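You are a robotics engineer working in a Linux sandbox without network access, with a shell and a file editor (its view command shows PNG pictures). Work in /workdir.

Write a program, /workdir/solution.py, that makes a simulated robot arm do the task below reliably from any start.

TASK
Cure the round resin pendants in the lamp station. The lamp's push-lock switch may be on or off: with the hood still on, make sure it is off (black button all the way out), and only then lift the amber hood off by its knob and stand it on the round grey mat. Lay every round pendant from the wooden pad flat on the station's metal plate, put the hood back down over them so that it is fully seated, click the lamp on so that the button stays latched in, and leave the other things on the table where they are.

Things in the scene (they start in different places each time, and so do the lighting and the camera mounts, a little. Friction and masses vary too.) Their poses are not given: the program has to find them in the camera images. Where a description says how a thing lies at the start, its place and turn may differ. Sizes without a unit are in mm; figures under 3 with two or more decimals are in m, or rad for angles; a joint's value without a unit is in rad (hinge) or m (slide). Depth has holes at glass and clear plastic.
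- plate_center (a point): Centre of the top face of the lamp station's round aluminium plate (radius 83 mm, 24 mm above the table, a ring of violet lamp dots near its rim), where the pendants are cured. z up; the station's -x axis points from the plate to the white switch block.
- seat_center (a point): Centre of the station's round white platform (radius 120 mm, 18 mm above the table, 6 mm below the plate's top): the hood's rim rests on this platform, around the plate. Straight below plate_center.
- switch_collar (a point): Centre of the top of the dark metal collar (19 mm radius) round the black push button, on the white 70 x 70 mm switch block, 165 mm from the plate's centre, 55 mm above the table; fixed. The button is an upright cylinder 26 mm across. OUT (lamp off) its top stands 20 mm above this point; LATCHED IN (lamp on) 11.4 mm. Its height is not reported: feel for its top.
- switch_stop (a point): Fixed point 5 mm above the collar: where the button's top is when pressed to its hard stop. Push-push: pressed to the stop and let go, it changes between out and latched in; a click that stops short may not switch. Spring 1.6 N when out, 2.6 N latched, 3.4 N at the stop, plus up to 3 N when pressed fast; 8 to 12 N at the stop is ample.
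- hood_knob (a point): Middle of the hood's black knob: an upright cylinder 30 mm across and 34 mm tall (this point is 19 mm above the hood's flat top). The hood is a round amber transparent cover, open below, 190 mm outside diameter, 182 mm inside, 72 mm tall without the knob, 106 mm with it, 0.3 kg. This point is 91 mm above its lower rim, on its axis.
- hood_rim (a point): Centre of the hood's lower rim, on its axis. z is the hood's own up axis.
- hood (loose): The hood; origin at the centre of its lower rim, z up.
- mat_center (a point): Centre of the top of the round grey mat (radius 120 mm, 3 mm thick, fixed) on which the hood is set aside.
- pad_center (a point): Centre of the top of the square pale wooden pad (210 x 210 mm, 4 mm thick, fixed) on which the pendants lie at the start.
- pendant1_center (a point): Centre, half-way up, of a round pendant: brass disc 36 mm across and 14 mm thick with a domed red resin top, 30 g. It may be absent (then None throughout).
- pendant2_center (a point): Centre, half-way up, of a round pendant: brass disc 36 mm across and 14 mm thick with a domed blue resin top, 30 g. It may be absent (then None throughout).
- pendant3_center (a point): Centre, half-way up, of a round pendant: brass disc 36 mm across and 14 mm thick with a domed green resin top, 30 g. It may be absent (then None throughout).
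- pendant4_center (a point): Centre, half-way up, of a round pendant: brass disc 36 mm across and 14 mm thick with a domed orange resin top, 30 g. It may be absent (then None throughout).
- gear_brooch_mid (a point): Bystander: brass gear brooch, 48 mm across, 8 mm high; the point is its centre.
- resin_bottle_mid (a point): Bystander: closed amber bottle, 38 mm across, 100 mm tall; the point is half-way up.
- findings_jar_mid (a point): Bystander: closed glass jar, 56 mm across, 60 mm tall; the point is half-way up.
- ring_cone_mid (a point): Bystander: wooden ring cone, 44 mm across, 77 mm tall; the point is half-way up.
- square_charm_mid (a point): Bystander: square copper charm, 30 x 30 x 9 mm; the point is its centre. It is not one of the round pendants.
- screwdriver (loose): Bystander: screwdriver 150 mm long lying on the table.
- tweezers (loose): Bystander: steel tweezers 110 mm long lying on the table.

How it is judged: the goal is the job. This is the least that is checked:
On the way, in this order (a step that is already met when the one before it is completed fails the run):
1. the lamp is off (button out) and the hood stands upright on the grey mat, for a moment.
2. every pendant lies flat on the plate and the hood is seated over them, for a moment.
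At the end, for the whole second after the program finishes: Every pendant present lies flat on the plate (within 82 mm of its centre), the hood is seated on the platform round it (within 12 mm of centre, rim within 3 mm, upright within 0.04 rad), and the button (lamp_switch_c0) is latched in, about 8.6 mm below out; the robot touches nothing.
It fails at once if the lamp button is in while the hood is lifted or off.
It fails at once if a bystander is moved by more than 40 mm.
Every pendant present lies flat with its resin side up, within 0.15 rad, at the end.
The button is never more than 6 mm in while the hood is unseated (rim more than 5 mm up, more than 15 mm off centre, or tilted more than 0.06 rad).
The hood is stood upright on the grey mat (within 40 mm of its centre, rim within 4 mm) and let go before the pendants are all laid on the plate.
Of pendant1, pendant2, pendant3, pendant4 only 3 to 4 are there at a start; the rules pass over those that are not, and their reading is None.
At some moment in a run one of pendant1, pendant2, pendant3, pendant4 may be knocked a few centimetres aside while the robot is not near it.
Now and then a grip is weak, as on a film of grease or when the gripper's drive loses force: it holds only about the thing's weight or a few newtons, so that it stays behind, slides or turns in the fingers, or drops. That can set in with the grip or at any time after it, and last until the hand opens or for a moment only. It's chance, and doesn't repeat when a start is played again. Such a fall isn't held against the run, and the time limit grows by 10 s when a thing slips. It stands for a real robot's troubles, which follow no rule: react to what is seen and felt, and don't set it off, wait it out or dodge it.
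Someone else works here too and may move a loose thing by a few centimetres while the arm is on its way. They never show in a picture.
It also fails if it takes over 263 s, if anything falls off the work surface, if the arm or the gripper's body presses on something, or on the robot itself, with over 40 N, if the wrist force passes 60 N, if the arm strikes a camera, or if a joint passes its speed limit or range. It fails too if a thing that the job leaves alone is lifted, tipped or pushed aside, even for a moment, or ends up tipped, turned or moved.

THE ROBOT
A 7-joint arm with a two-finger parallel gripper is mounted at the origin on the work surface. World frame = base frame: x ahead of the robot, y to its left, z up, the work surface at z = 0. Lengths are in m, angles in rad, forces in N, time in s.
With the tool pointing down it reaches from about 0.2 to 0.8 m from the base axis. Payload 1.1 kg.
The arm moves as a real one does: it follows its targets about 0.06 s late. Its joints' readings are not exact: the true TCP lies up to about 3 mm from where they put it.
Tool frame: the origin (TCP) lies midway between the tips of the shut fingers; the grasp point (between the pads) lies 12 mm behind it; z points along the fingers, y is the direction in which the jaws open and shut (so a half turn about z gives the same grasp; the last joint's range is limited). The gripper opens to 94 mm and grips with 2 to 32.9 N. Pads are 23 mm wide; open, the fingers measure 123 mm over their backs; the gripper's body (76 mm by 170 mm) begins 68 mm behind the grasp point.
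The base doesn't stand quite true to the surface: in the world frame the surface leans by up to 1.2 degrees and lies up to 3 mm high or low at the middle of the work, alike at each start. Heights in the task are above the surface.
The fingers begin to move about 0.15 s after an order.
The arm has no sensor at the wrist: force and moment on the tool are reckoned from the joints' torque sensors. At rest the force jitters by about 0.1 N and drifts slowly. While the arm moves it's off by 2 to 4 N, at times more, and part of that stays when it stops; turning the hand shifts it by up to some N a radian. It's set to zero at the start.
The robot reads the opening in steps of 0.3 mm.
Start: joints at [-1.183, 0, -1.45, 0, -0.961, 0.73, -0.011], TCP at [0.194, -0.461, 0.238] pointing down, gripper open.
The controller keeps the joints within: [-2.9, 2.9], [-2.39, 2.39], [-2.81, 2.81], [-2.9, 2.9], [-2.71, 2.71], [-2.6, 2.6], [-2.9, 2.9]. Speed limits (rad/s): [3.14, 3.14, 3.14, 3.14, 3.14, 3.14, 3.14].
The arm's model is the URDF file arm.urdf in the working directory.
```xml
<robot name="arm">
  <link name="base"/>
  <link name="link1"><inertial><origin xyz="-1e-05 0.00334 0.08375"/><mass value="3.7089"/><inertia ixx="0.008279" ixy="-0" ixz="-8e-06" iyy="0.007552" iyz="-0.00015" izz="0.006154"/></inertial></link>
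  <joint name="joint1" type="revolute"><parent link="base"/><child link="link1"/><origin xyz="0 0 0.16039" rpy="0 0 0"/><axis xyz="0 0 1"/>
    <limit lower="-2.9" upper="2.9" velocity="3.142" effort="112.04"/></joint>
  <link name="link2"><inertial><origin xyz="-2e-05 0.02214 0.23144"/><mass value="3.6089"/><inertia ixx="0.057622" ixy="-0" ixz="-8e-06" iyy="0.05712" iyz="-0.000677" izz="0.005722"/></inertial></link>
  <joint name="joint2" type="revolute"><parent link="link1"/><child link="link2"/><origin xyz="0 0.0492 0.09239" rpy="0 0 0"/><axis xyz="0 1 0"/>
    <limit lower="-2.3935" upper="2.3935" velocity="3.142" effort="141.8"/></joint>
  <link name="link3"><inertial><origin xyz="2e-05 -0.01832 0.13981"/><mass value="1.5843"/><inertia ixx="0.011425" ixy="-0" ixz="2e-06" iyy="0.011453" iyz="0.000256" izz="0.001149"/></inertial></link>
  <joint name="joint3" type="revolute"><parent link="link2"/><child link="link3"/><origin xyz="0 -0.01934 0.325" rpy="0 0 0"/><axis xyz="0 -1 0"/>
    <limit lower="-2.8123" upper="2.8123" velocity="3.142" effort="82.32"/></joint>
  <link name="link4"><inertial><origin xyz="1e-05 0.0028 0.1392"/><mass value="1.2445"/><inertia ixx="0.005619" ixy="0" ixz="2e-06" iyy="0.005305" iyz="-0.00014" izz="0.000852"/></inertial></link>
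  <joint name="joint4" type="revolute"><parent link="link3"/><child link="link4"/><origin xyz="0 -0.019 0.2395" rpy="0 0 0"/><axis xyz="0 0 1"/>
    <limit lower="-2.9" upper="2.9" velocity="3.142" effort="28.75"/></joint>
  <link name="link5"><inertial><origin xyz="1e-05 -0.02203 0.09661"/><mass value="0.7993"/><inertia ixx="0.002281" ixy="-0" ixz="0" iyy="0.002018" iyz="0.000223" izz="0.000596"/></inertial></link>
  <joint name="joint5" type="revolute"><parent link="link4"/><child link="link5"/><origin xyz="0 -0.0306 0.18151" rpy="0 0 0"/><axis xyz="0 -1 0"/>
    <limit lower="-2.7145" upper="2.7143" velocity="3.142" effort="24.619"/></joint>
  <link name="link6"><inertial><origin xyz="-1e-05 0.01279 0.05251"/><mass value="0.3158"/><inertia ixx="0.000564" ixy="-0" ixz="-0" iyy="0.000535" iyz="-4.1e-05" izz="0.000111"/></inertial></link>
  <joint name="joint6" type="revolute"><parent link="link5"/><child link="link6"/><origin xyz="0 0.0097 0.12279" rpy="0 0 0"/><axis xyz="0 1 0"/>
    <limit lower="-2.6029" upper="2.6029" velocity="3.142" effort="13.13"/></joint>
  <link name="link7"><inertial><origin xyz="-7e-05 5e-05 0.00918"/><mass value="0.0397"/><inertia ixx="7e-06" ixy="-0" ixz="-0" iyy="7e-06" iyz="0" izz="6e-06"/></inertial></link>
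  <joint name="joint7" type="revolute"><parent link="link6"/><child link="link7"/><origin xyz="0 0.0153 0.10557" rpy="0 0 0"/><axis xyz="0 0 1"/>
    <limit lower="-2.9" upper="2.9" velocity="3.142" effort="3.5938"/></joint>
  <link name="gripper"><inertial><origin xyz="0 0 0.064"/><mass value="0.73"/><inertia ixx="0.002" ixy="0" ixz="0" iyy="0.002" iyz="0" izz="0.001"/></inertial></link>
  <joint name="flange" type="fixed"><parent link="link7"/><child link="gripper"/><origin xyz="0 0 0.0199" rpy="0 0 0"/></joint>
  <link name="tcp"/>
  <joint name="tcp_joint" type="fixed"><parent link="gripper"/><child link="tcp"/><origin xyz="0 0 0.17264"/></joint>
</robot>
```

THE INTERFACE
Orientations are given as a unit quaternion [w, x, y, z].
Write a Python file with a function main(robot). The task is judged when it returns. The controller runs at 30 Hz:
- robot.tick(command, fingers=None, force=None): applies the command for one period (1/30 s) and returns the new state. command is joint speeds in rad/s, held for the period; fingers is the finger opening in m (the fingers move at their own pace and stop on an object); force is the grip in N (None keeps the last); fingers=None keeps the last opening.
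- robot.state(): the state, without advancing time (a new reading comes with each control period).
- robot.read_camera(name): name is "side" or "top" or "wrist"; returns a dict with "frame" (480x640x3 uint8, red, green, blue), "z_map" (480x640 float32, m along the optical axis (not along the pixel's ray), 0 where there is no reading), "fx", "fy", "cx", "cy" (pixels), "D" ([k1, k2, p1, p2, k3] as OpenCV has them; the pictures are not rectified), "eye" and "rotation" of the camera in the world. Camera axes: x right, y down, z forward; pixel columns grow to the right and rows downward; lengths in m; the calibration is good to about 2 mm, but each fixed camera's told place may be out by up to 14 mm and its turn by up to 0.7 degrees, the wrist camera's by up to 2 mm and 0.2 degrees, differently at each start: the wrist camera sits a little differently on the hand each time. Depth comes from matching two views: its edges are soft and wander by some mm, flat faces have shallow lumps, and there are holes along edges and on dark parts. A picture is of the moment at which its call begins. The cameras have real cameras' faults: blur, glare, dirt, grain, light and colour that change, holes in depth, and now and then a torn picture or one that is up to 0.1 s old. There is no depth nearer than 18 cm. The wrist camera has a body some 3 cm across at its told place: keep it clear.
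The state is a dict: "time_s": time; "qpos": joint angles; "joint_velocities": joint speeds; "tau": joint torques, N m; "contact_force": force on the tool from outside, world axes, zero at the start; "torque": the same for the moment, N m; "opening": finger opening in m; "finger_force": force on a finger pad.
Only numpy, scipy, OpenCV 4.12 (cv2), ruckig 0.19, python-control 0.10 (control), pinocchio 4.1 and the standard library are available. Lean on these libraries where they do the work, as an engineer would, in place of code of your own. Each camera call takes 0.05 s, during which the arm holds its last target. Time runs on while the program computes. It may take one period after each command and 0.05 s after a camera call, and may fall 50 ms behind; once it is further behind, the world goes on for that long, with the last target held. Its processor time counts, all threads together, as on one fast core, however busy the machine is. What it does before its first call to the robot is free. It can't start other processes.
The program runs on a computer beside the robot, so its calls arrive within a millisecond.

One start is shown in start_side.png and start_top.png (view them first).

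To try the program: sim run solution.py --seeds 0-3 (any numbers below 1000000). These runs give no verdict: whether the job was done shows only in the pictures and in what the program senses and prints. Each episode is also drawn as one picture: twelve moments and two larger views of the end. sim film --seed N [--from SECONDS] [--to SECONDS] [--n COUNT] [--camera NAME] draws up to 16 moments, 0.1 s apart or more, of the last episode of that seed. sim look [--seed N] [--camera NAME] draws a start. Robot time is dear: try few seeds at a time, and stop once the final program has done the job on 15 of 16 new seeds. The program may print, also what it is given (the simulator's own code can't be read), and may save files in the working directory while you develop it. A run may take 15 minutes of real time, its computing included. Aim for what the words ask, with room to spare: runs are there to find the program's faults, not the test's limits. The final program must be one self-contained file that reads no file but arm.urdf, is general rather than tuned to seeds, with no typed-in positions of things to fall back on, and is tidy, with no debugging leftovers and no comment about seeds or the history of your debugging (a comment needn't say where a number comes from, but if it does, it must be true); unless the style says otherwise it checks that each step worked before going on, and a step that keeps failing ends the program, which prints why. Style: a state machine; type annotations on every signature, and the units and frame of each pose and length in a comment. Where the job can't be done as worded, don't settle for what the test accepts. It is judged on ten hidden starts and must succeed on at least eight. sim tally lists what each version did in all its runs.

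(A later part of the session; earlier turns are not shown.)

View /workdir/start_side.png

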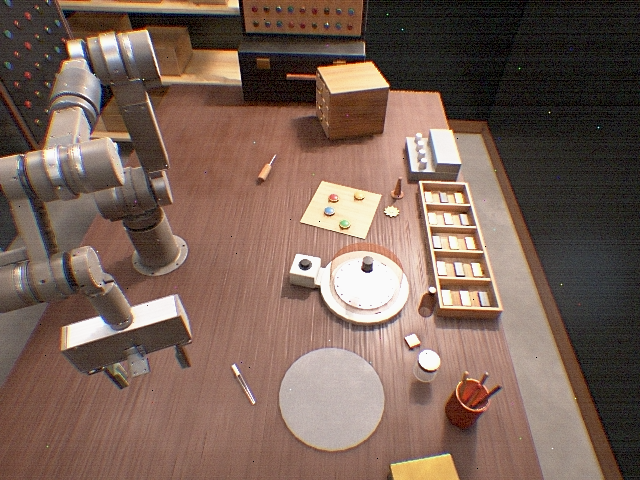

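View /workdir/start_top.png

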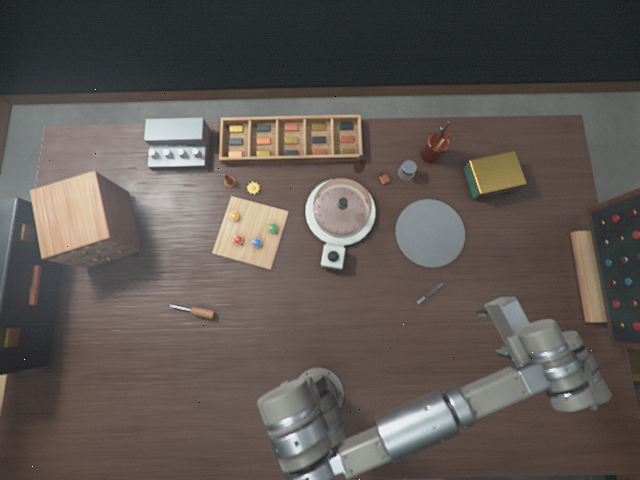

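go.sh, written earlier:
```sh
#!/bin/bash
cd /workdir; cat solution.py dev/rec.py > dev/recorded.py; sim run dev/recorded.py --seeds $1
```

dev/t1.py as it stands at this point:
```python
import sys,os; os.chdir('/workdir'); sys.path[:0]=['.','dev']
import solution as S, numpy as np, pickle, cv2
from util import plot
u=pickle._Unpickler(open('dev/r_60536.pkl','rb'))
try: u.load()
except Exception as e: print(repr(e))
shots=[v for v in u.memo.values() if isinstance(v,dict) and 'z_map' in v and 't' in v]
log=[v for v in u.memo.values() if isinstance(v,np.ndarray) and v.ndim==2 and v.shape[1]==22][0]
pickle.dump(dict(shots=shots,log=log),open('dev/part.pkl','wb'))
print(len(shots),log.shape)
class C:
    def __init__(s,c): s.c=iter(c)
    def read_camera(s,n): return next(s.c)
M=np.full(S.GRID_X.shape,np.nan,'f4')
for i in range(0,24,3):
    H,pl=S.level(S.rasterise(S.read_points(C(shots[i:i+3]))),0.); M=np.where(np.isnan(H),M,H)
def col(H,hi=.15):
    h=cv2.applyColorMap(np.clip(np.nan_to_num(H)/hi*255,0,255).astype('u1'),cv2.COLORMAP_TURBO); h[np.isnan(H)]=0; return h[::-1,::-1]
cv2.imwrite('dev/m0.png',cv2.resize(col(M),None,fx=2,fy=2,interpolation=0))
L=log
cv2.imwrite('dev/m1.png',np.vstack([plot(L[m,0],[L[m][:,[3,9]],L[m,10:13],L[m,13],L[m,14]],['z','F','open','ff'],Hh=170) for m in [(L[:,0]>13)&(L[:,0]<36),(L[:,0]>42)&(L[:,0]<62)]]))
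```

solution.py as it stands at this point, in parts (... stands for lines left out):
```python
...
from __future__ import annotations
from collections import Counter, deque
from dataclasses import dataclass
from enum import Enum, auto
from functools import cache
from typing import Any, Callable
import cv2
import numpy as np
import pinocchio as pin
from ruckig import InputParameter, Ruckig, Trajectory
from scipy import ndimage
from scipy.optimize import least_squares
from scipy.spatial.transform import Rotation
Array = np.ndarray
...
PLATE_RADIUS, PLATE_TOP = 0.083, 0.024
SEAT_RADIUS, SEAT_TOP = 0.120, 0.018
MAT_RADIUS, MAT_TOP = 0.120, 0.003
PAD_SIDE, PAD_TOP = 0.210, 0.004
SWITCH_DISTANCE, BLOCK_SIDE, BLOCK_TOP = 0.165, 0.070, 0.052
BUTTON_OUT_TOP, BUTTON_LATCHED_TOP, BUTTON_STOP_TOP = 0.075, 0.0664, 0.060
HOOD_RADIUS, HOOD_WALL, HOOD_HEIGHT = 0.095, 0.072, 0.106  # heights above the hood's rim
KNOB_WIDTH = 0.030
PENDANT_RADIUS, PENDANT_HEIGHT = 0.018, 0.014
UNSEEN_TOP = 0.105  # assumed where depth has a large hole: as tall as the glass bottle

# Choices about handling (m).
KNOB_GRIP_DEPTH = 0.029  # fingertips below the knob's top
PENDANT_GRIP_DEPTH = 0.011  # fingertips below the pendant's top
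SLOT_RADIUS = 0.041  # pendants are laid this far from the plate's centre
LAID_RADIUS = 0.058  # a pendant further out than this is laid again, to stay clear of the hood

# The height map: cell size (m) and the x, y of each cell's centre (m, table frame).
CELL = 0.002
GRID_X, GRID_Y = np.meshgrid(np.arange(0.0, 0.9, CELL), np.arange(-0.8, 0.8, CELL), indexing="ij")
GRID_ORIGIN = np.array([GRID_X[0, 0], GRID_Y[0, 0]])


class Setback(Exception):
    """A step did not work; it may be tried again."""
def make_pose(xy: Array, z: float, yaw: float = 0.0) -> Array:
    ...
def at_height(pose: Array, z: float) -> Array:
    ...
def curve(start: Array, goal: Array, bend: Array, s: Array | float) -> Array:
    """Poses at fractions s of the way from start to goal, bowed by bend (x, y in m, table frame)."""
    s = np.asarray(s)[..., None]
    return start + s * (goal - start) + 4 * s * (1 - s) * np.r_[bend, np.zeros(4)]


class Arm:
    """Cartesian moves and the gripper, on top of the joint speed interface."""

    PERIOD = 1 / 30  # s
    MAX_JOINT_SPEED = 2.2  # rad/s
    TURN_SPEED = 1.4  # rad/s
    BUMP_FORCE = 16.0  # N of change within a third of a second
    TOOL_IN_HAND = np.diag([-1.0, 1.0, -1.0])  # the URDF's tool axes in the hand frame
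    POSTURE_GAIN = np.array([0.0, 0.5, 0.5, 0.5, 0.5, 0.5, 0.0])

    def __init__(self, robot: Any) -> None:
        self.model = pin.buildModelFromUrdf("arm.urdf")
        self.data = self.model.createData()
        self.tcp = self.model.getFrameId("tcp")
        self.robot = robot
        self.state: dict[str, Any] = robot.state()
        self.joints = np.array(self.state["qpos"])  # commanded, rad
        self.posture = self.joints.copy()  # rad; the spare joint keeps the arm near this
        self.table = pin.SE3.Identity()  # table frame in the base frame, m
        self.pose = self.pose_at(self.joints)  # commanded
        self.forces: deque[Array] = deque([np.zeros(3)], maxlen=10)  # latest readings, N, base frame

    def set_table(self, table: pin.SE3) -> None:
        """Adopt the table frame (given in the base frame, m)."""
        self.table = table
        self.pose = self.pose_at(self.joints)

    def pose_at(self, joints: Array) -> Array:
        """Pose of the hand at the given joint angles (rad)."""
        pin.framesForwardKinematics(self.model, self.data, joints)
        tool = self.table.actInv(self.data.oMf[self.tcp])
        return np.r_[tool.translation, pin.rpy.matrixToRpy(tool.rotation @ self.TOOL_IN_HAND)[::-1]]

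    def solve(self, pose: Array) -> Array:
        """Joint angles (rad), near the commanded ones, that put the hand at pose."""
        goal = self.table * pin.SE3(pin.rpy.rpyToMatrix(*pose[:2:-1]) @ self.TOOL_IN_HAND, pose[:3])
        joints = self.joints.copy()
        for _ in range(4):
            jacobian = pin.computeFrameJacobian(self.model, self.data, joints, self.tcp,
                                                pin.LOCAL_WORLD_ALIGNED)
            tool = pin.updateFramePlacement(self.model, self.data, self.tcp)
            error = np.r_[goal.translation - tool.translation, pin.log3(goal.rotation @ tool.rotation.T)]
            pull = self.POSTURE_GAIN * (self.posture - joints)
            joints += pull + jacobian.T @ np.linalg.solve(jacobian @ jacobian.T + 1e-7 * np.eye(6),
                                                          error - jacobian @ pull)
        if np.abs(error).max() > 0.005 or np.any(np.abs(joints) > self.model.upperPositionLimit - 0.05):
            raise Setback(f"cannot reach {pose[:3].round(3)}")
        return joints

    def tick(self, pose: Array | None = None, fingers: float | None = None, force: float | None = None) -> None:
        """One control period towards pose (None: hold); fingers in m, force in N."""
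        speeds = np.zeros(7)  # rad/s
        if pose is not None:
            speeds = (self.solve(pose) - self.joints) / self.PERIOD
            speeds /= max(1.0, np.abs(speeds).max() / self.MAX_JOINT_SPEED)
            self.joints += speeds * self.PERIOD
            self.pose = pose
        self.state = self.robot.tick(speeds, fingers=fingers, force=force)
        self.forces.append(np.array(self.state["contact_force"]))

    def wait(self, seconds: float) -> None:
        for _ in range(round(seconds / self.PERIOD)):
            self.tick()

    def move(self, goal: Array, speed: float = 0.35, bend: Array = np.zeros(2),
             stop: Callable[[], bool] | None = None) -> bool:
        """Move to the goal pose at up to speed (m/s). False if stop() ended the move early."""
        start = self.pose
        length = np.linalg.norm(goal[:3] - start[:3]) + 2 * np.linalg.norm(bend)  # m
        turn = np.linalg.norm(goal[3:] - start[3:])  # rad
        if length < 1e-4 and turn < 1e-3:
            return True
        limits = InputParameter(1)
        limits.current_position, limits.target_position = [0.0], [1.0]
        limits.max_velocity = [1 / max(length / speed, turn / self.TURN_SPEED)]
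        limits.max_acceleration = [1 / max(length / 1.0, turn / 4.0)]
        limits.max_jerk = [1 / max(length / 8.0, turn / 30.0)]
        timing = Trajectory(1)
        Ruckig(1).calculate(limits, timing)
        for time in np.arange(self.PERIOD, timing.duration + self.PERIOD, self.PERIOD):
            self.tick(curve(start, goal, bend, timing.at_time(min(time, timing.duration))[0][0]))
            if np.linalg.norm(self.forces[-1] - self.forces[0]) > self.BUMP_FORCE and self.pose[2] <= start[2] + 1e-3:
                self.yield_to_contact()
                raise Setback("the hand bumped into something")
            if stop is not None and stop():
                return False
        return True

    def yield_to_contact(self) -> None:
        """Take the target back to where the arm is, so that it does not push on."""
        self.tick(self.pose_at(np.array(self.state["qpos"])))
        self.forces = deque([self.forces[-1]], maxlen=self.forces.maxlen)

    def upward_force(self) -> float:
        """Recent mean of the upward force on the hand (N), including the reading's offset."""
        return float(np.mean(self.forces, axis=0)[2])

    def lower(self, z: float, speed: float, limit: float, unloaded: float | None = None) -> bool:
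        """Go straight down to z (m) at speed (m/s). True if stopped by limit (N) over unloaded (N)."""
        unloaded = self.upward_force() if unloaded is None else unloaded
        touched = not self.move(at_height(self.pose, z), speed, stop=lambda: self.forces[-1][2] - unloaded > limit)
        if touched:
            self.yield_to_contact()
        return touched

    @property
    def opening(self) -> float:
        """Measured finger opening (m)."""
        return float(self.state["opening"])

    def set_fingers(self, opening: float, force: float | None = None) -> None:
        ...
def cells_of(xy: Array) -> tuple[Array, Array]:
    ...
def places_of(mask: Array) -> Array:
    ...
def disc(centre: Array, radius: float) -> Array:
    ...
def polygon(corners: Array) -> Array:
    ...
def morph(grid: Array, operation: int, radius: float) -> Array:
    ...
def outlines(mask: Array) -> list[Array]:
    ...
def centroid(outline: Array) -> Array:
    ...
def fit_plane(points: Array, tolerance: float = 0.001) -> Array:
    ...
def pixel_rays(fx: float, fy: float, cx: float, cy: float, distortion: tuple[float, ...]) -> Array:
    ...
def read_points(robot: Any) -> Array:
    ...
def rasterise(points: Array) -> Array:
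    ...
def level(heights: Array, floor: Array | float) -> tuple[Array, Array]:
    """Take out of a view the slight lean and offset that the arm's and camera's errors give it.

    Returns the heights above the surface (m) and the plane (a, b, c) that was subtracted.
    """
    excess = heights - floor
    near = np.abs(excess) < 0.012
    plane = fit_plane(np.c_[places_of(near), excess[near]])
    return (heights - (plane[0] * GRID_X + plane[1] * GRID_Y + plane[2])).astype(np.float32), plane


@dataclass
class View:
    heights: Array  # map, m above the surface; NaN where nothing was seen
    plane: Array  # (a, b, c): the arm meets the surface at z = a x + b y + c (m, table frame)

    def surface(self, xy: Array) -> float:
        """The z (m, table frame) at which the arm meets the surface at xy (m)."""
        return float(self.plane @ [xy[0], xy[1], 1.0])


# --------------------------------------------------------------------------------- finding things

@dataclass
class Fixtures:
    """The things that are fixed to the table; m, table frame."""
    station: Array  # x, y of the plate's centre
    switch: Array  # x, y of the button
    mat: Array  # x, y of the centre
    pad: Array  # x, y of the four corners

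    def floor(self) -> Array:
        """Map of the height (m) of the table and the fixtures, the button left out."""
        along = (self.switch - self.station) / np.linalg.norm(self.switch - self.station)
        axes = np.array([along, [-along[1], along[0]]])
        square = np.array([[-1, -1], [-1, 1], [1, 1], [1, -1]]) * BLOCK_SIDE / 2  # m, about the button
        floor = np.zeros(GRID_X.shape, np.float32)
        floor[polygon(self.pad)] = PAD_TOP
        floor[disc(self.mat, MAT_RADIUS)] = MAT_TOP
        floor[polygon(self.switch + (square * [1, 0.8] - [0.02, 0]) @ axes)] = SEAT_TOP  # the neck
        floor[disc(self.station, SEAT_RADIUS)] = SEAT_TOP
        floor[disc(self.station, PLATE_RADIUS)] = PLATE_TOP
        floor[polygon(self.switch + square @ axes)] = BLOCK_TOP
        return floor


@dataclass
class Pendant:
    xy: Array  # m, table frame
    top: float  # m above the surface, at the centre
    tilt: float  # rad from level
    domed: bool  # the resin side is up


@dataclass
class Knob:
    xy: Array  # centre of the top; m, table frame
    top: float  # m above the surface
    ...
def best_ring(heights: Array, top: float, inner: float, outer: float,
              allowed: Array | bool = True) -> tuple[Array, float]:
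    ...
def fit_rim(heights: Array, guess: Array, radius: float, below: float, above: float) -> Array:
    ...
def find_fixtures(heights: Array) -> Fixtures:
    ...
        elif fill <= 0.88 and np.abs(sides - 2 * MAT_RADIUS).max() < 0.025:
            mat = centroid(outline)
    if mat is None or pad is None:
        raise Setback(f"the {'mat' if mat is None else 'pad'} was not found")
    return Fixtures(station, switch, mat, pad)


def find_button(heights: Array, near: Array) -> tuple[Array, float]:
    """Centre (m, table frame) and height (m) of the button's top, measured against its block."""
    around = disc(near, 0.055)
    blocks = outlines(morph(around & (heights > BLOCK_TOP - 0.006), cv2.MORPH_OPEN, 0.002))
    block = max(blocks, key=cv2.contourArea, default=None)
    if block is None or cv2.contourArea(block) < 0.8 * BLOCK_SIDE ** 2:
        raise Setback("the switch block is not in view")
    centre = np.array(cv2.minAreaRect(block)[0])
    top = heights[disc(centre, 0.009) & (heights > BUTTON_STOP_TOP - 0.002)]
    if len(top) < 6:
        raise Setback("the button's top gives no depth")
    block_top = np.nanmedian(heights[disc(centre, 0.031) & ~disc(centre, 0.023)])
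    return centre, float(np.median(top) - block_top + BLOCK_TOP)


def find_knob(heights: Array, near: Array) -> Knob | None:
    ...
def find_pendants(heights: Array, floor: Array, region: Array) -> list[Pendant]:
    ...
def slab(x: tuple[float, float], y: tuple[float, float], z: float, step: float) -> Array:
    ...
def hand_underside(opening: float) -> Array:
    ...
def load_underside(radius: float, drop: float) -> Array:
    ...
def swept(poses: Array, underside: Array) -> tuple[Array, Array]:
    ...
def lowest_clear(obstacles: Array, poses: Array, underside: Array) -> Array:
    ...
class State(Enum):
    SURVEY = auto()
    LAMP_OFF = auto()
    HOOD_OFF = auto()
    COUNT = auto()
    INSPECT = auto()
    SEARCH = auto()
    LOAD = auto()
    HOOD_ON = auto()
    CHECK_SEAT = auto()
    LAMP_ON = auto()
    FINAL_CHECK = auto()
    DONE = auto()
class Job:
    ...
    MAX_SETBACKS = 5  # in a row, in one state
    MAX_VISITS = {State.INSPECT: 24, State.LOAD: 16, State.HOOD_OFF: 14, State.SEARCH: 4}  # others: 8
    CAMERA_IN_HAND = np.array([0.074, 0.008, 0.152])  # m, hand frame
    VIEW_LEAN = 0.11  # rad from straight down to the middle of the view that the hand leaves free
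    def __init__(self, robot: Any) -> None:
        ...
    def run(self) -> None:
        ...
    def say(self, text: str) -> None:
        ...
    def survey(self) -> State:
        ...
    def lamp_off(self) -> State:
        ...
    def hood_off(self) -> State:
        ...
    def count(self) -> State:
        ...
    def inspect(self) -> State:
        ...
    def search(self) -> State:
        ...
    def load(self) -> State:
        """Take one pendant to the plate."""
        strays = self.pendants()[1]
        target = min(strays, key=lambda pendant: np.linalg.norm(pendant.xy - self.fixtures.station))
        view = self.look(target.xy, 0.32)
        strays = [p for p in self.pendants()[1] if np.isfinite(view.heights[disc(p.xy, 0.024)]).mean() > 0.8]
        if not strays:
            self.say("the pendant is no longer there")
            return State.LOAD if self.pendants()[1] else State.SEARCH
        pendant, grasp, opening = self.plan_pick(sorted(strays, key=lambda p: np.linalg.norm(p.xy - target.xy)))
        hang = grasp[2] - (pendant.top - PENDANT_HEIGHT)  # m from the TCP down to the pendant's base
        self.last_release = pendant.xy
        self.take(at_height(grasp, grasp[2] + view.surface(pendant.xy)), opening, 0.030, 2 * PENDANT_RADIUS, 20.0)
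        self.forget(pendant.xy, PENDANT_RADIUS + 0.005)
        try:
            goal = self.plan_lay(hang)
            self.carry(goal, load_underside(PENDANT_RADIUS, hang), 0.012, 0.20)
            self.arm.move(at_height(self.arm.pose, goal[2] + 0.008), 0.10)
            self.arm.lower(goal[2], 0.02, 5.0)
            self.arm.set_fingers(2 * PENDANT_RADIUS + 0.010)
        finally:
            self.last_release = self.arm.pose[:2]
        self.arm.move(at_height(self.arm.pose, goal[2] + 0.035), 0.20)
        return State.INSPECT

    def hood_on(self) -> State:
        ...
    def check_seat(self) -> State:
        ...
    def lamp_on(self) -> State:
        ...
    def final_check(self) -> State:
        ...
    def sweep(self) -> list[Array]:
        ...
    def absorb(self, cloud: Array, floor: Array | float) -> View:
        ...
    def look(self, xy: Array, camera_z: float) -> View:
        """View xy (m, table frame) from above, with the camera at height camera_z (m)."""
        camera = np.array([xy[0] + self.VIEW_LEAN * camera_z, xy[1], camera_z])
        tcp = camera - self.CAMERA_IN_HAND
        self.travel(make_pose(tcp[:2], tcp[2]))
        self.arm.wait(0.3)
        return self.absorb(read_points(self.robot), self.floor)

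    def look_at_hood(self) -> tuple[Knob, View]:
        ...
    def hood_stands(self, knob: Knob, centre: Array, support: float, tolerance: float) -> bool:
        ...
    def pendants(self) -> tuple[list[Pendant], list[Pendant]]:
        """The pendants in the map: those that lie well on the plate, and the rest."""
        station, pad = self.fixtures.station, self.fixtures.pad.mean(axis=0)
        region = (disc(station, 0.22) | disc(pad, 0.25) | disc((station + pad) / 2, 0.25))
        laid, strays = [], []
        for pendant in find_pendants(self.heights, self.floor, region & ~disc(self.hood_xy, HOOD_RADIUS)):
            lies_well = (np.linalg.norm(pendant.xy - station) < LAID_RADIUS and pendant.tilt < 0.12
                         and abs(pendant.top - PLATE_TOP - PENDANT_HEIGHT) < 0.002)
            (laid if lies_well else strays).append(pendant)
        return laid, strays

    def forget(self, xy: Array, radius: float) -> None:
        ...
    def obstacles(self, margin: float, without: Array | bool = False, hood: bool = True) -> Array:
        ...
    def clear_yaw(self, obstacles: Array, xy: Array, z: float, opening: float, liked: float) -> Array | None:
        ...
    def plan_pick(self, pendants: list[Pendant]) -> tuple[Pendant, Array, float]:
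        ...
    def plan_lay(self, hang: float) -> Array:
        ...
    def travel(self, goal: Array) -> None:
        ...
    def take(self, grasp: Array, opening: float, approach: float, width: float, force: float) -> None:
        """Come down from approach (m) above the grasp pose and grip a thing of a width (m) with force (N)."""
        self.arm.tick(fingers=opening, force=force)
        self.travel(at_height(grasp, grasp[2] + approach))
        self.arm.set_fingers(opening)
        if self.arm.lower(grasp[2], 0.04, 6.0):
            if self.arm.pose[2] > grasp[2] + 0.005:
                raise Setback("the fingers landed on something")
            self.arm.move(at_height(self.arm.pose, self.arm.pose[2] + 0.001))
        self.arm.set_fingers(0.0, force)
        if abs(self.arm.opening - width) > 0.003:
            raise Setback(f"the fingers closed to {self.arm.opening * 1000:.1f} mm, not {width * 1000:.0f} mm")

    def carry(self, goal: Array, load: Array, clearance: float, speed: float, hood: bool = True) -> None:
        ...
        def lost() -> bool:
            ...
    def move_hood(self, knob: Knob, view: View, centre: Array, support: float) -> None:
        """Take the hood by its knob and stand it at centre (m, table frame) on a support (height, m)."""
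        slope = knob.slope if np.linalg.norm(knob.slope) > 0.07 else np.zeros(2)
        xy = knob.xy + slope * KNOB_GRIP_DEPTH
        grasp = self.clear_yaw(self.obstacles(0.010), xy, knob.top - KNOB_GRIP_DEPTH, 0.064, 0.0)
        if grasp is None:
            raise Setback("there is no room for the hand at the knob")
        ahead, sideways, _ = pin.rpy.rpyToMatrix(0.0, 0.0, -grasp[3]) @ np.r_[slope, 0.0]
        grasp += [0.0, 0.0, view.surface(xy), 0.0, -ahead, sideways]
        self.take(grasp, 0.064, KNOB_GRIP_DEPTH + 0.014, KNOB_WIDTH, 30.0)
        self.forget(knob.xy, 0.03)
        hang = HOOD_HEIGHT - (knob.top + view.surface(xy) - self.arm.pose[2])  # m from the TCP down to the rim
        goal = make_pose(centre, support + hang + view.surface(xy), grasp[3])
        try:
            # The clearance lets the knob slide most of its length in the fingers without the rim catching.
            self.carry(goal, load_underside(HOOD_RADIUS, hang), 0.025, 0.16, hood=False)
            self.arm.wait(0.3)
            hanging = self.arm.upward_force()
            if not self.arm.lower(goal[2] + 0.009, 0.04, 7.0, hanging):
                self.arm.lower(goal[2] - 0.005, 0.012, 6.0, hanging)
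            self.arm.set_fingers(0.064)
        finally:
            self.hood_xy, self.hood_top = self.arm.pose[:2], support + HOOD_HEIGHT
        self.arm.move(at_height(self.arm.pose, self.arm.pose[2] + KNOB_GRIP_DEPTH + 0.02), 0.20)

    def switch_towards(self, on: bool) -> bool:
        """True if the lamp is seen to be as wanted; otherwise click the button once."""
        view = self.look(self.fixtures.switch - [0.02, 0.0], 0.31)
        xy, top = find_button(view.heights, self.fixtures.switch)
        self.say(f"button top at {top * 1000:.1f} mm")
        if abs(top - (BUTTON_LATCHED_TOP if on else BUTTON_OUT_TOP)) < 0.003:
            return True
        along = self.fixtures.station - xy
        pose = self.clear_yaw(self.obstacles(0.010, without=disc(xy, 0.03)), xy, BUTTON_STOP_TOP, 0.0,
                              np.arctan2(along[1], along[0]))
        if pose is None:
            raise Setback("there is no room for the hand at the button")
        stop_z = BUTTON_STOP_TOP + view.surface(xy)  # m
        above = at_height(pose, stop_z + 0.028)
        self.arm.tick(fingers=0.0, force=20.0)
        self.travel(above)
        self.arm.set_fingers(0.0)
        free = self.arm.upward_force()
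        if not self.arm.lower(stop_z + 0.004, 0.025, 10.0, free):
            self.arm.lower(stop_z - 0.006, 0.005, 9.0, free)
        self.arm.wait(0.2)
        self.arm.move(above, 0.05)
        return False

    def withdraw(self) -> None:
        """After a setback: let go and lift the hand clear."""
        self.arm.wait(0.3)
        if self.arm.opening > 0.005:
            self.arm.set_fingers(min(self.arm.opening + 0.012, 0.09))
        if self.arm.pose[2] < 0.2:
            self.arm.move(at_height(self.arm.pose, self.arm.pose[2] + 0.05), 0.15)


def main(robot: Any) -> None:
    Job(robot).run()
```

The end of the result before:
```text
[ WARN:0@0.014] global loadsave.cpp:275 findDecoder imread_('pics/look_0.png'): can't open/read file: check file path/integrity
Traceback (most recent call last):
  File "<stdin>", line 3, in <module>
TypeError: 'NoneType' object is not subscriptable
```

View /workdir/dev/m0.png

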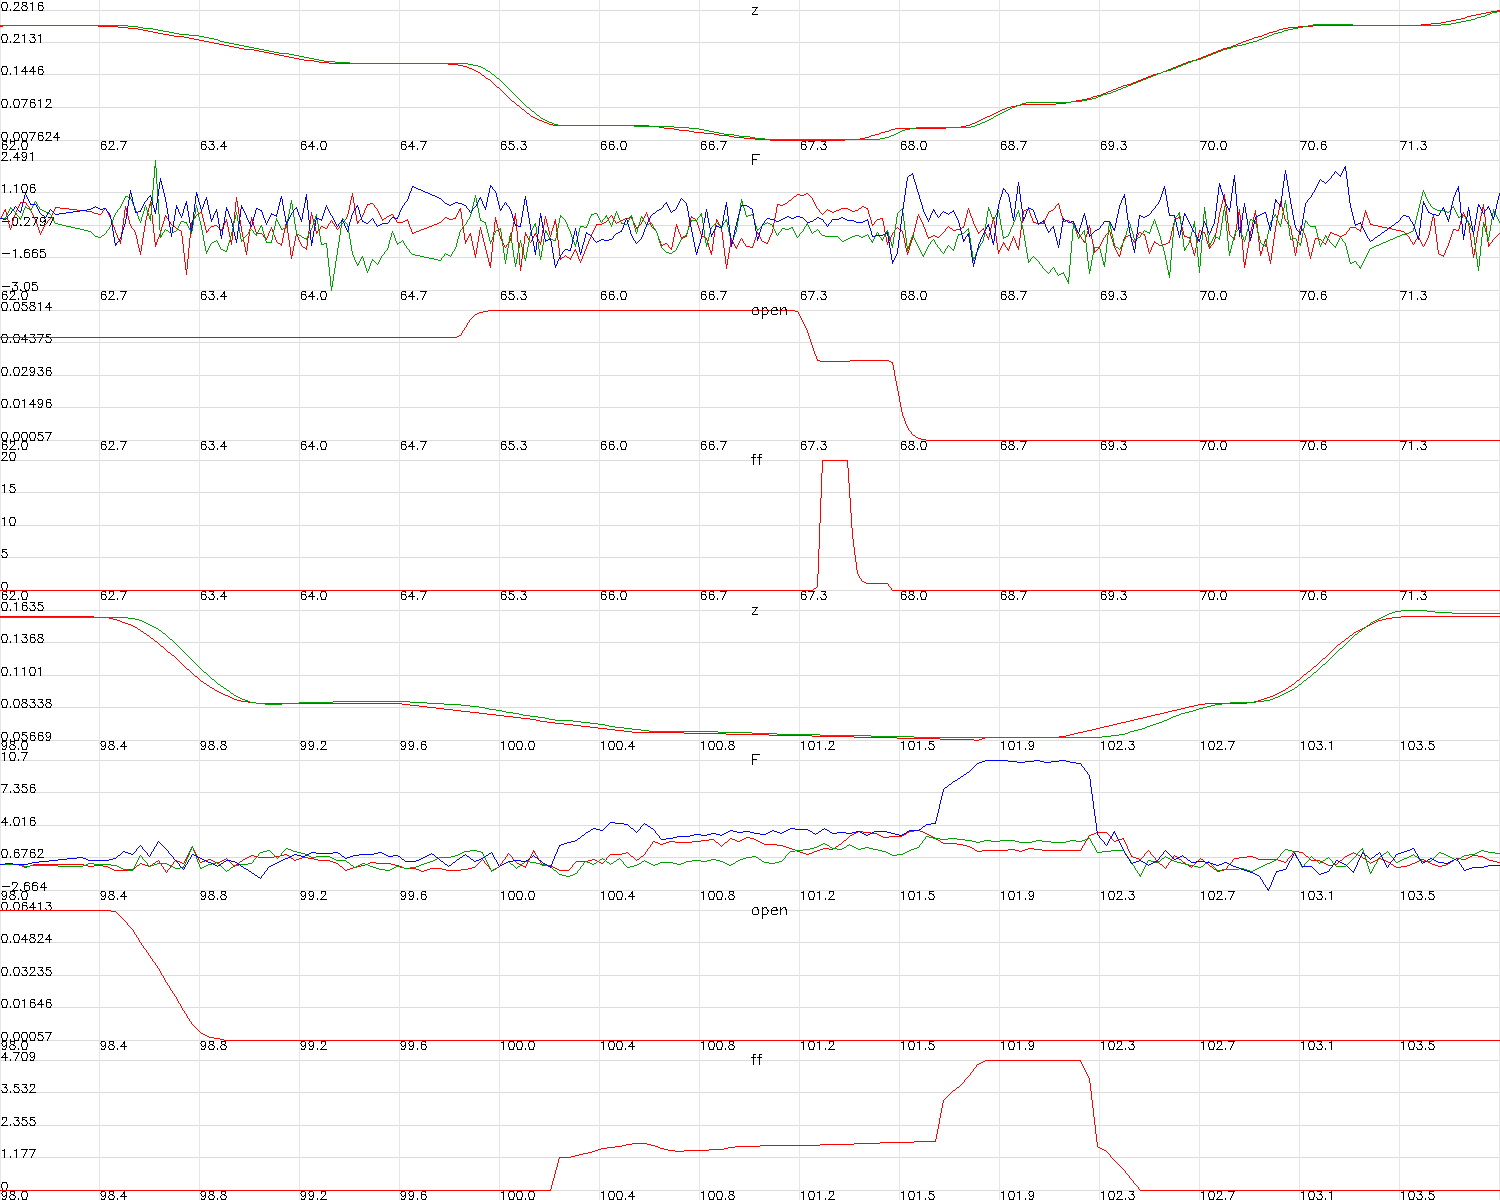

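```bash
cd /workdir; ls -tr pics | tail -42 | tr '\n' ' '; python3 - <<'E'
import cv2,numpy as np,glob,os
fs=sorted(glob.glob('pics/look_*'),key=os.path.getmtime)[-40:]
ims=[cv2.imread(f) for f in fs]
print([(s,int(i[:250,250:].mean())) for s,i in enumerate(ims)])
t=[cv2.putText(cv2.resize(i,(240,180)),str(s),(5,20),0,.7,(0,255,0),2) for s,i in enumerate(ims)]
cv2.imwrite('dev/m0.png',np.vstack([np.hstack(t[k:k+8]) for k in range(0,40,8)]))
E
```

View /workdir/dev/m0.png

```text
film_7_3.png part_0_2.png look_7.png look_8.png look_9.png look_10.png look_11.png look_12.png look_13.png look_14.png look_15.png look_16.png look_17.png look_18.png look_19.png look_20.png look_21.png look_22.png look_23.png look_24.png look_25.png look_26.png look_27.png look_28.png look_29.png look_30.png look_31.png look_32.png look_33.png look_34.png look_35.png look_36.png look_37.png look_38.png look_39.png look_40.png look_41.png look_42.png look_43.png look_44.png look_45.png look_46.png [(0, 149), (1, 48), (2, 116), (3, 81), (4, 134), (5, 28), (6, 139), (7, 78), (8, 90), (9, 97), (10, 123), (11, 155), (12, 23), (13, 112), (14, 109), (15, 74), (16, 24), (17, 49), (18, 57), (19, 36), (20, 58), (21, 29), (22, 38), (23, 157), (24, 166), (25, 71), (26, 135), (27, 128), (28, 95), (29, 107), (30, 66), (31, 47), (32, 64), (33, 100), (34, 100), (35, 197), (36, 117), (37, 127), (38, 70), (39, 79)]
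```

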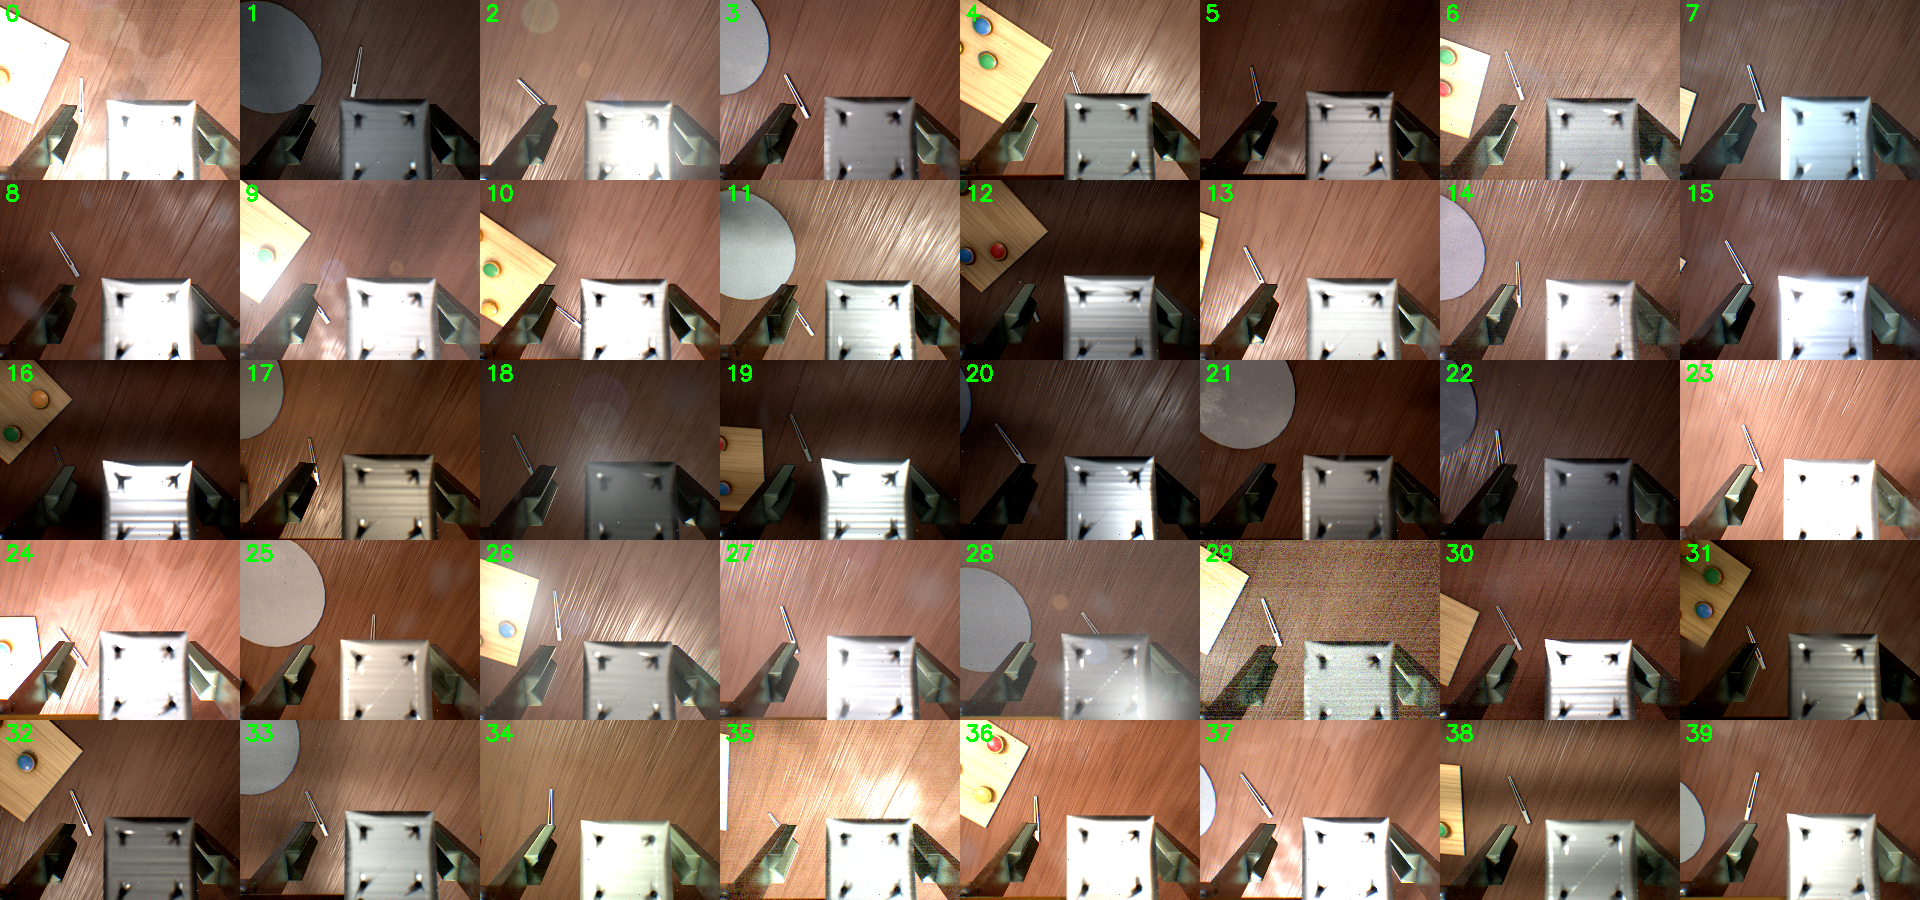

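```bash
cd /workdir; python3 - <<'E'
s=open('solution.py').read()
def rep(a,b):
    global s
    assert s.count(a)==1,(s.count(a),a); s=s.replace(a,b)
rep('''             stop: Callable[[], bool] | None = None) -> bool:''','''             stop: Callable[[], bool] | None = None, guarded: bool = True) -> bool:''')
rep('''            if np.linalg.norm(self.forces[-1] - self.forces[0]) > self.BUMP_FORCE and self.pose[2] <= start[2] + 1e-3:
''','''            if guarded and np.linalg.norm(self.forces[-1] - self.forces[0]) > self.BUMP_FORCE:
''')
rep('''    def upward_force(self)''','''    def rise(self, distance: float, speed: float = 0.2) -> None:
        """Go straight up by distance (m) at speed (m/s), whatever force that relieves."""
        self.move(at_height(self.pose, self.pose[2] + distance), speed, guarded=False)

    def upward_force(self)''')
rep('''stop=lambda: self.forces[-1][2] - unloaded > limit)
''','''stop=lambda: self.forces[-1][2] - unloaded > limit,
                                guarded=False)
''')
rep('''    @property
    def opening''','''    def feel(self, z: float) -> float:
        """Go slowly down, no lower than z (m), until the shut fingers touch; returns the TCP's z (m) then."""
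        self.move(at_height(self.pose, z), 0.012, stop=lambda: self.state["finger_force"] > 0.3)
        self.yield_to_contact()
        return float(self.pose[2])

    @property
    def opening''')
rep('''def find_button(heights: Array, near: Array) -> tuple[Array, float]:
    """Centre (m, table frame) and height (m) of the button's top, measured against its block."""''','''def find_button(heights: Array, near: Array) -> tuple[Array, float | None]:
    """Centre (m, table frame) and height (m) of the button's top; None if it is too dark to give depth."""''')
rep('''    if len(top) < 6:
        raise Setback("the button's top gives no depth")
''','''    if len(top) < 20:
        return centre, None
''')
a=s.index('    def switch_towards'); b=s.index('def main')
s=s[:a]+'''    def switch_towards(self, on: bool) -> bool:
        """True if the lamp is seen or felt to be as wanted; otherwise click the button once."""
        view = self.look(self.fixtures.switch - [0.02, 0.0], 0.31)
        xy, top = find_button(view.heights, self.fixtures.switch)
        stop_z = BUTTON_STOP_TOP + view.surface(xy)  # m
        if top is None:
            self.reach_over_button(xy, stop_z)
            top = self.arm.feel(stop_z) - view.surface(xy)
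            self.arm.rise(0.015)
        latched = top < (BUTTON_OUT_TOP + BUTTON_LATCHED_TOP) / 2
        self.say(f"button top at {top * 1000:.1f} mm: the lamp is {'on' if latched else 'off'}")
        if latched == on:
            return True
        self.reach_over_button(xy, stop_z)
        free = self.arm.upward_force()
        if not self.arm.lower(stop_z + 0.004, 0.025, 10.0, free):
            self.arm.lower(stop_z - 0.006, 0.006, 9.0, free)
        self.arm.wait(0.2)
        self.arm.rise(0.03, 0.05)
        return False

    def reach_over_button(self, xy: Array, stop_z: float) -> None:
        """Bring the shut fingers over the button at xy, whose hard stop is at stop_z (m, table frame)."""
        along = self.fixtures.station - xy
        pose = self.clear_yaw(self.obstacles(0.010, without=disc(xy, 0.03)), xy, BUTTON_STOP_TOP, 0.0,
                              np.arctan2(along[1], along[0]))
        if pose is None:
            raise Setback("there is no room for the hand at the button")
        self.arm.tick(fingers=0.0, force=20.0)
        self.travel(at_height(pose, stop_z + 0.028))
        self.arm.set_fingers(0.0)

    def withdraw(self) -> None:
        """After a setback: set down whatever is still held, let go and lift the hand clear."""
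        self.arm.wait(0.3)
        if self.arm.opening > 0.005 and self.arm.state["finger_force"] > 10.0:
            self.arm.lower(max(self.arm.pose[2] - 0.08, 0.002), 0.025, 6.0)
        if self.arm.opening > 0.005:
            self.arm.set_fingers(min(self.arm.opening + 0.012, 0.09))
        if self.arm.pose[2] < 0.2:
            self.arm.rise(0.05)


'''+s[b:]
rep('''        self.arm.move(at_height(self.arm.pose, goal[2] + 0.035), 0.20)
''','''        self.arm.rise(0.035)
''')
rep('''        self.arm.move(at_height(self.arm.pose, self.arm.pose[2] + KNOB_GRIP_DEPTH + 0.02), 0.20)
''','''        self.arm.rise(KNOB_GRIP_DEPTH + 0.02)
''')
rep('''            self.arm.move(at_height(self.arm.pose, self.arm.pose[2] + 0.001))
''','''            self.arm.rise(0.001)
''')
rep('''hang = grasp[2] - (pendant.top - PENDANT_HEIGHT)  # m from the TCP down to the pendant's base''','''hang = grasp[2] - pendant.bottom()  # m from the TCP down to the pendant's lowest point''')
rep('''    domed: bool  # the resin side is up
''','''    domed: bool  # the resin side is up

    def bottom(self) -> float:
        """Height (m above the surface) of the lowest point."""
        tilt = self.tilt if self.tilt > FLAT_TILT else 0.0
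        return self.top - PENDANT_HEIGHT * np.cos(tilt) - PENDANT_RADIUS * np.sin(tilt)
''')
rep('pendant.tilt < 0.12','pendant.tilt < FLAT_TILT')
rep('''
# The height map: cell''','''FLAT_TILT = 0.12  # rad; a pendant that seems to lean less than this lies flat

# The height map: cell''')
rep('''        tcp = camera - self.CAMERA_IN_HAND
''','''        tcp = camera - self.CAMERA_IN_HAND
        tcp[:2] *= min(1.0, self.arm.reach(tcp[2]) / np.linalg.norm(tcp[:2]))
''')
rep('''    def solve(self''','''    @staticmethod
    def reach(z: float) -> float:
        """How far (m) from the base axis the downward hand goes at height z (m), the elbow still bent."""
        return float(np.sqrt(0.84 ** 2 - (z + 0.045) ** 2))

    def solve(self''')
open('solution.py','w').write(s)
E
pyflakes solution.py; dev/go.sh 12,16,5
```

```text
seed 12: ran (98.81 s, 0.56 s of it while the program computed)
  peaks (forces smoothed over 0.04 s; joint_speed as a share of its limit): {'wrist_N': 9.78, 'joint_speed': 0.52}; upsets: ['pendant2 knocked at 14.6 s']
  printed:
    [ 10.6 s] station [ 0.604 -0.068], switch [ 0.443 -0.103], mat [0.478 0.343], pad [ 0.41  -0.411]
    [ 13.3 s] button top at 74.9 mm: the lamp is off
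    [ 14.8 s] hood [ 127.5 -413.2] mm off centre, 15.0 mm up, slope [0.009 0.003]
    [ 26.1 s] hood [-1.1 -0.1] mm off centre, 0.0 mm up, slope [ 0.006 -0.004]
    [ 29.3 s] 4 pendants
    [ 31.4 s] 0 laid, 4 to go
    [ 41.9 s] 1 laid, 3 to go
    [ 52.6 s] 2 laid, 2 to go
    [ 63.7 s] 3 laid, 1 to go
    [ 74.9 s] 4 laid, 0 to go
    [ 88.6 s] hood [ 1.9 -0.8] mm off centre, -0.1 mm up, slope [ 0.011 -0.003]
    [ 90.0 s] button top at 74.9 mm: the lamp is off
    [ 95.8 s] button top at 65.8 mm: the lamp is on
    [ 97.2 s] hood [ 2.1 -0.2] mm off centre, -0.0 mm up, slope [ 0.016 -0.006]
    [ 97.2 s] DONE: 4 pendants on the plate, hood seated, lamp on
    dev/r_12732.pkl
seed 16: ran (91.77 s, 0.27 s of it while the program computed)
  peaks (forces smoothed over 0.04 s; joint_speed as a share of its limit): {'wrist_N': 9.47, 'joint_speed': 0.52}
  printed:
    [ 10.6 s] station [ 0.607 -0.134], switch [ 0.449 -0.08 ], mat [0.535 0.244], pad [ 0.448 -0.416]
    [ 13.2 s] button top at 65.8 mm: the lamp is on
    [ 18.8 s] button top at 75.0 mm: the lamp is off
    [ 20.3 s] hood [  72.4 -380.4] mm off centre, 15.0 mm up, slope [ 0.003 -0.008]
    [ 31.6 s] hood [-1.9 -0.1] mm off centre, -0.1 mm up, slope [ 0.003 -0.002]
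    [ 34.5 s] 3 pendants
    [ 36.4 s] 0 laid, 3 to go
    [ 46.8 s] 1 laid, 2 to go
    [ 57.0 s] 2 laid, 1 to go
    [ 68.0 s] 3 laid, 0 to go
    [ 81.6 s] hood [ 1.7 -0.7] mm off centre, -0.0 mm up, slope [ 0.003 -0.002]
    [ 83.1 s] button top at 74.9 mm: the lamp is off
    [ 88.7 s] button top at 65.8 mm: the lamp is on
    [ 90.2 s] hood [ 2.3 -0.8] mm off centre, -0.1 mm up, slope [-0.    -0.005]
    [ 90.2 s] DONE: 3 pendants on the plate, hood seated, lamp on
    dev/r_12755.pkl
seed 5: ran (106.35 s, 0.92 s of it while the program computed)
  peaks (forces smoothed over 0.04 s; joint_speed as a share of its limit): {'wrist_N': 10.33, 'joint_speed': 0.52}; upsets: ['pendant4 knocked at 54.2 s']
  printed:
    [ 10.6 s] station [0.591 0.083], switch [0.428 0.109], mat [ 0.579 -0.218], pad [0.389 0.318]
    [ 12.8 s] button top at 65.8 mm: the lamp is on
    [ 17.9 s] button top at 74.9 mm: the lamp is off
    [ 19.4 s] hood [ 13.8 299.2] mm off centre, 15.4 mm up, slope [0.002 0.004]
    [ 29.8 s] hood [-1.2 -1.6] mm off centre, 0.3 mm up, slope [-0.008  0.02 ]
    [ 32.4 s] 4 pendants
    [ 34.3 s] 0 laid, 4 to go
    [ 39.3 s] LOAD: the load slipped out of the fingers
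    [ 41.8 s] 0 laid, 3 to go
    [ 52.9 s] 1 laid, 3 to go
    [ 62.9 s] 2 laid, 2 to go
    [ 73.2 s] 3 laid, 1 to go
    [ 84.0 s] 4 laid, 0 to go
    [ 96.6 s] hood [ 1.8 -1.2] mm off centre, 0.4 mm up, slope [-0.002  0.   ]
    [ 98.0 s] button top at 75.0 mm: the lamp is off
    [103.2 s] button top at 65.8 mm: the lamp is on
    [104.7 s] hood [ 2.  -1.3] mm off centre, 0.5 mm up, slope [-0.006  0.01 ]
    [104.7 s] DONE: 4 pendants on the plate, hood seated, lamp on
    dev/r_12741.pkl
seed 5 drawn, picture: /workdir/pics/film_10_5.png
seed 12 drawn, picture: /workdir/pics/film_10_12.png
seed 16 drawn, picture: /workdir/pics/film_10_16.png
3 run
```

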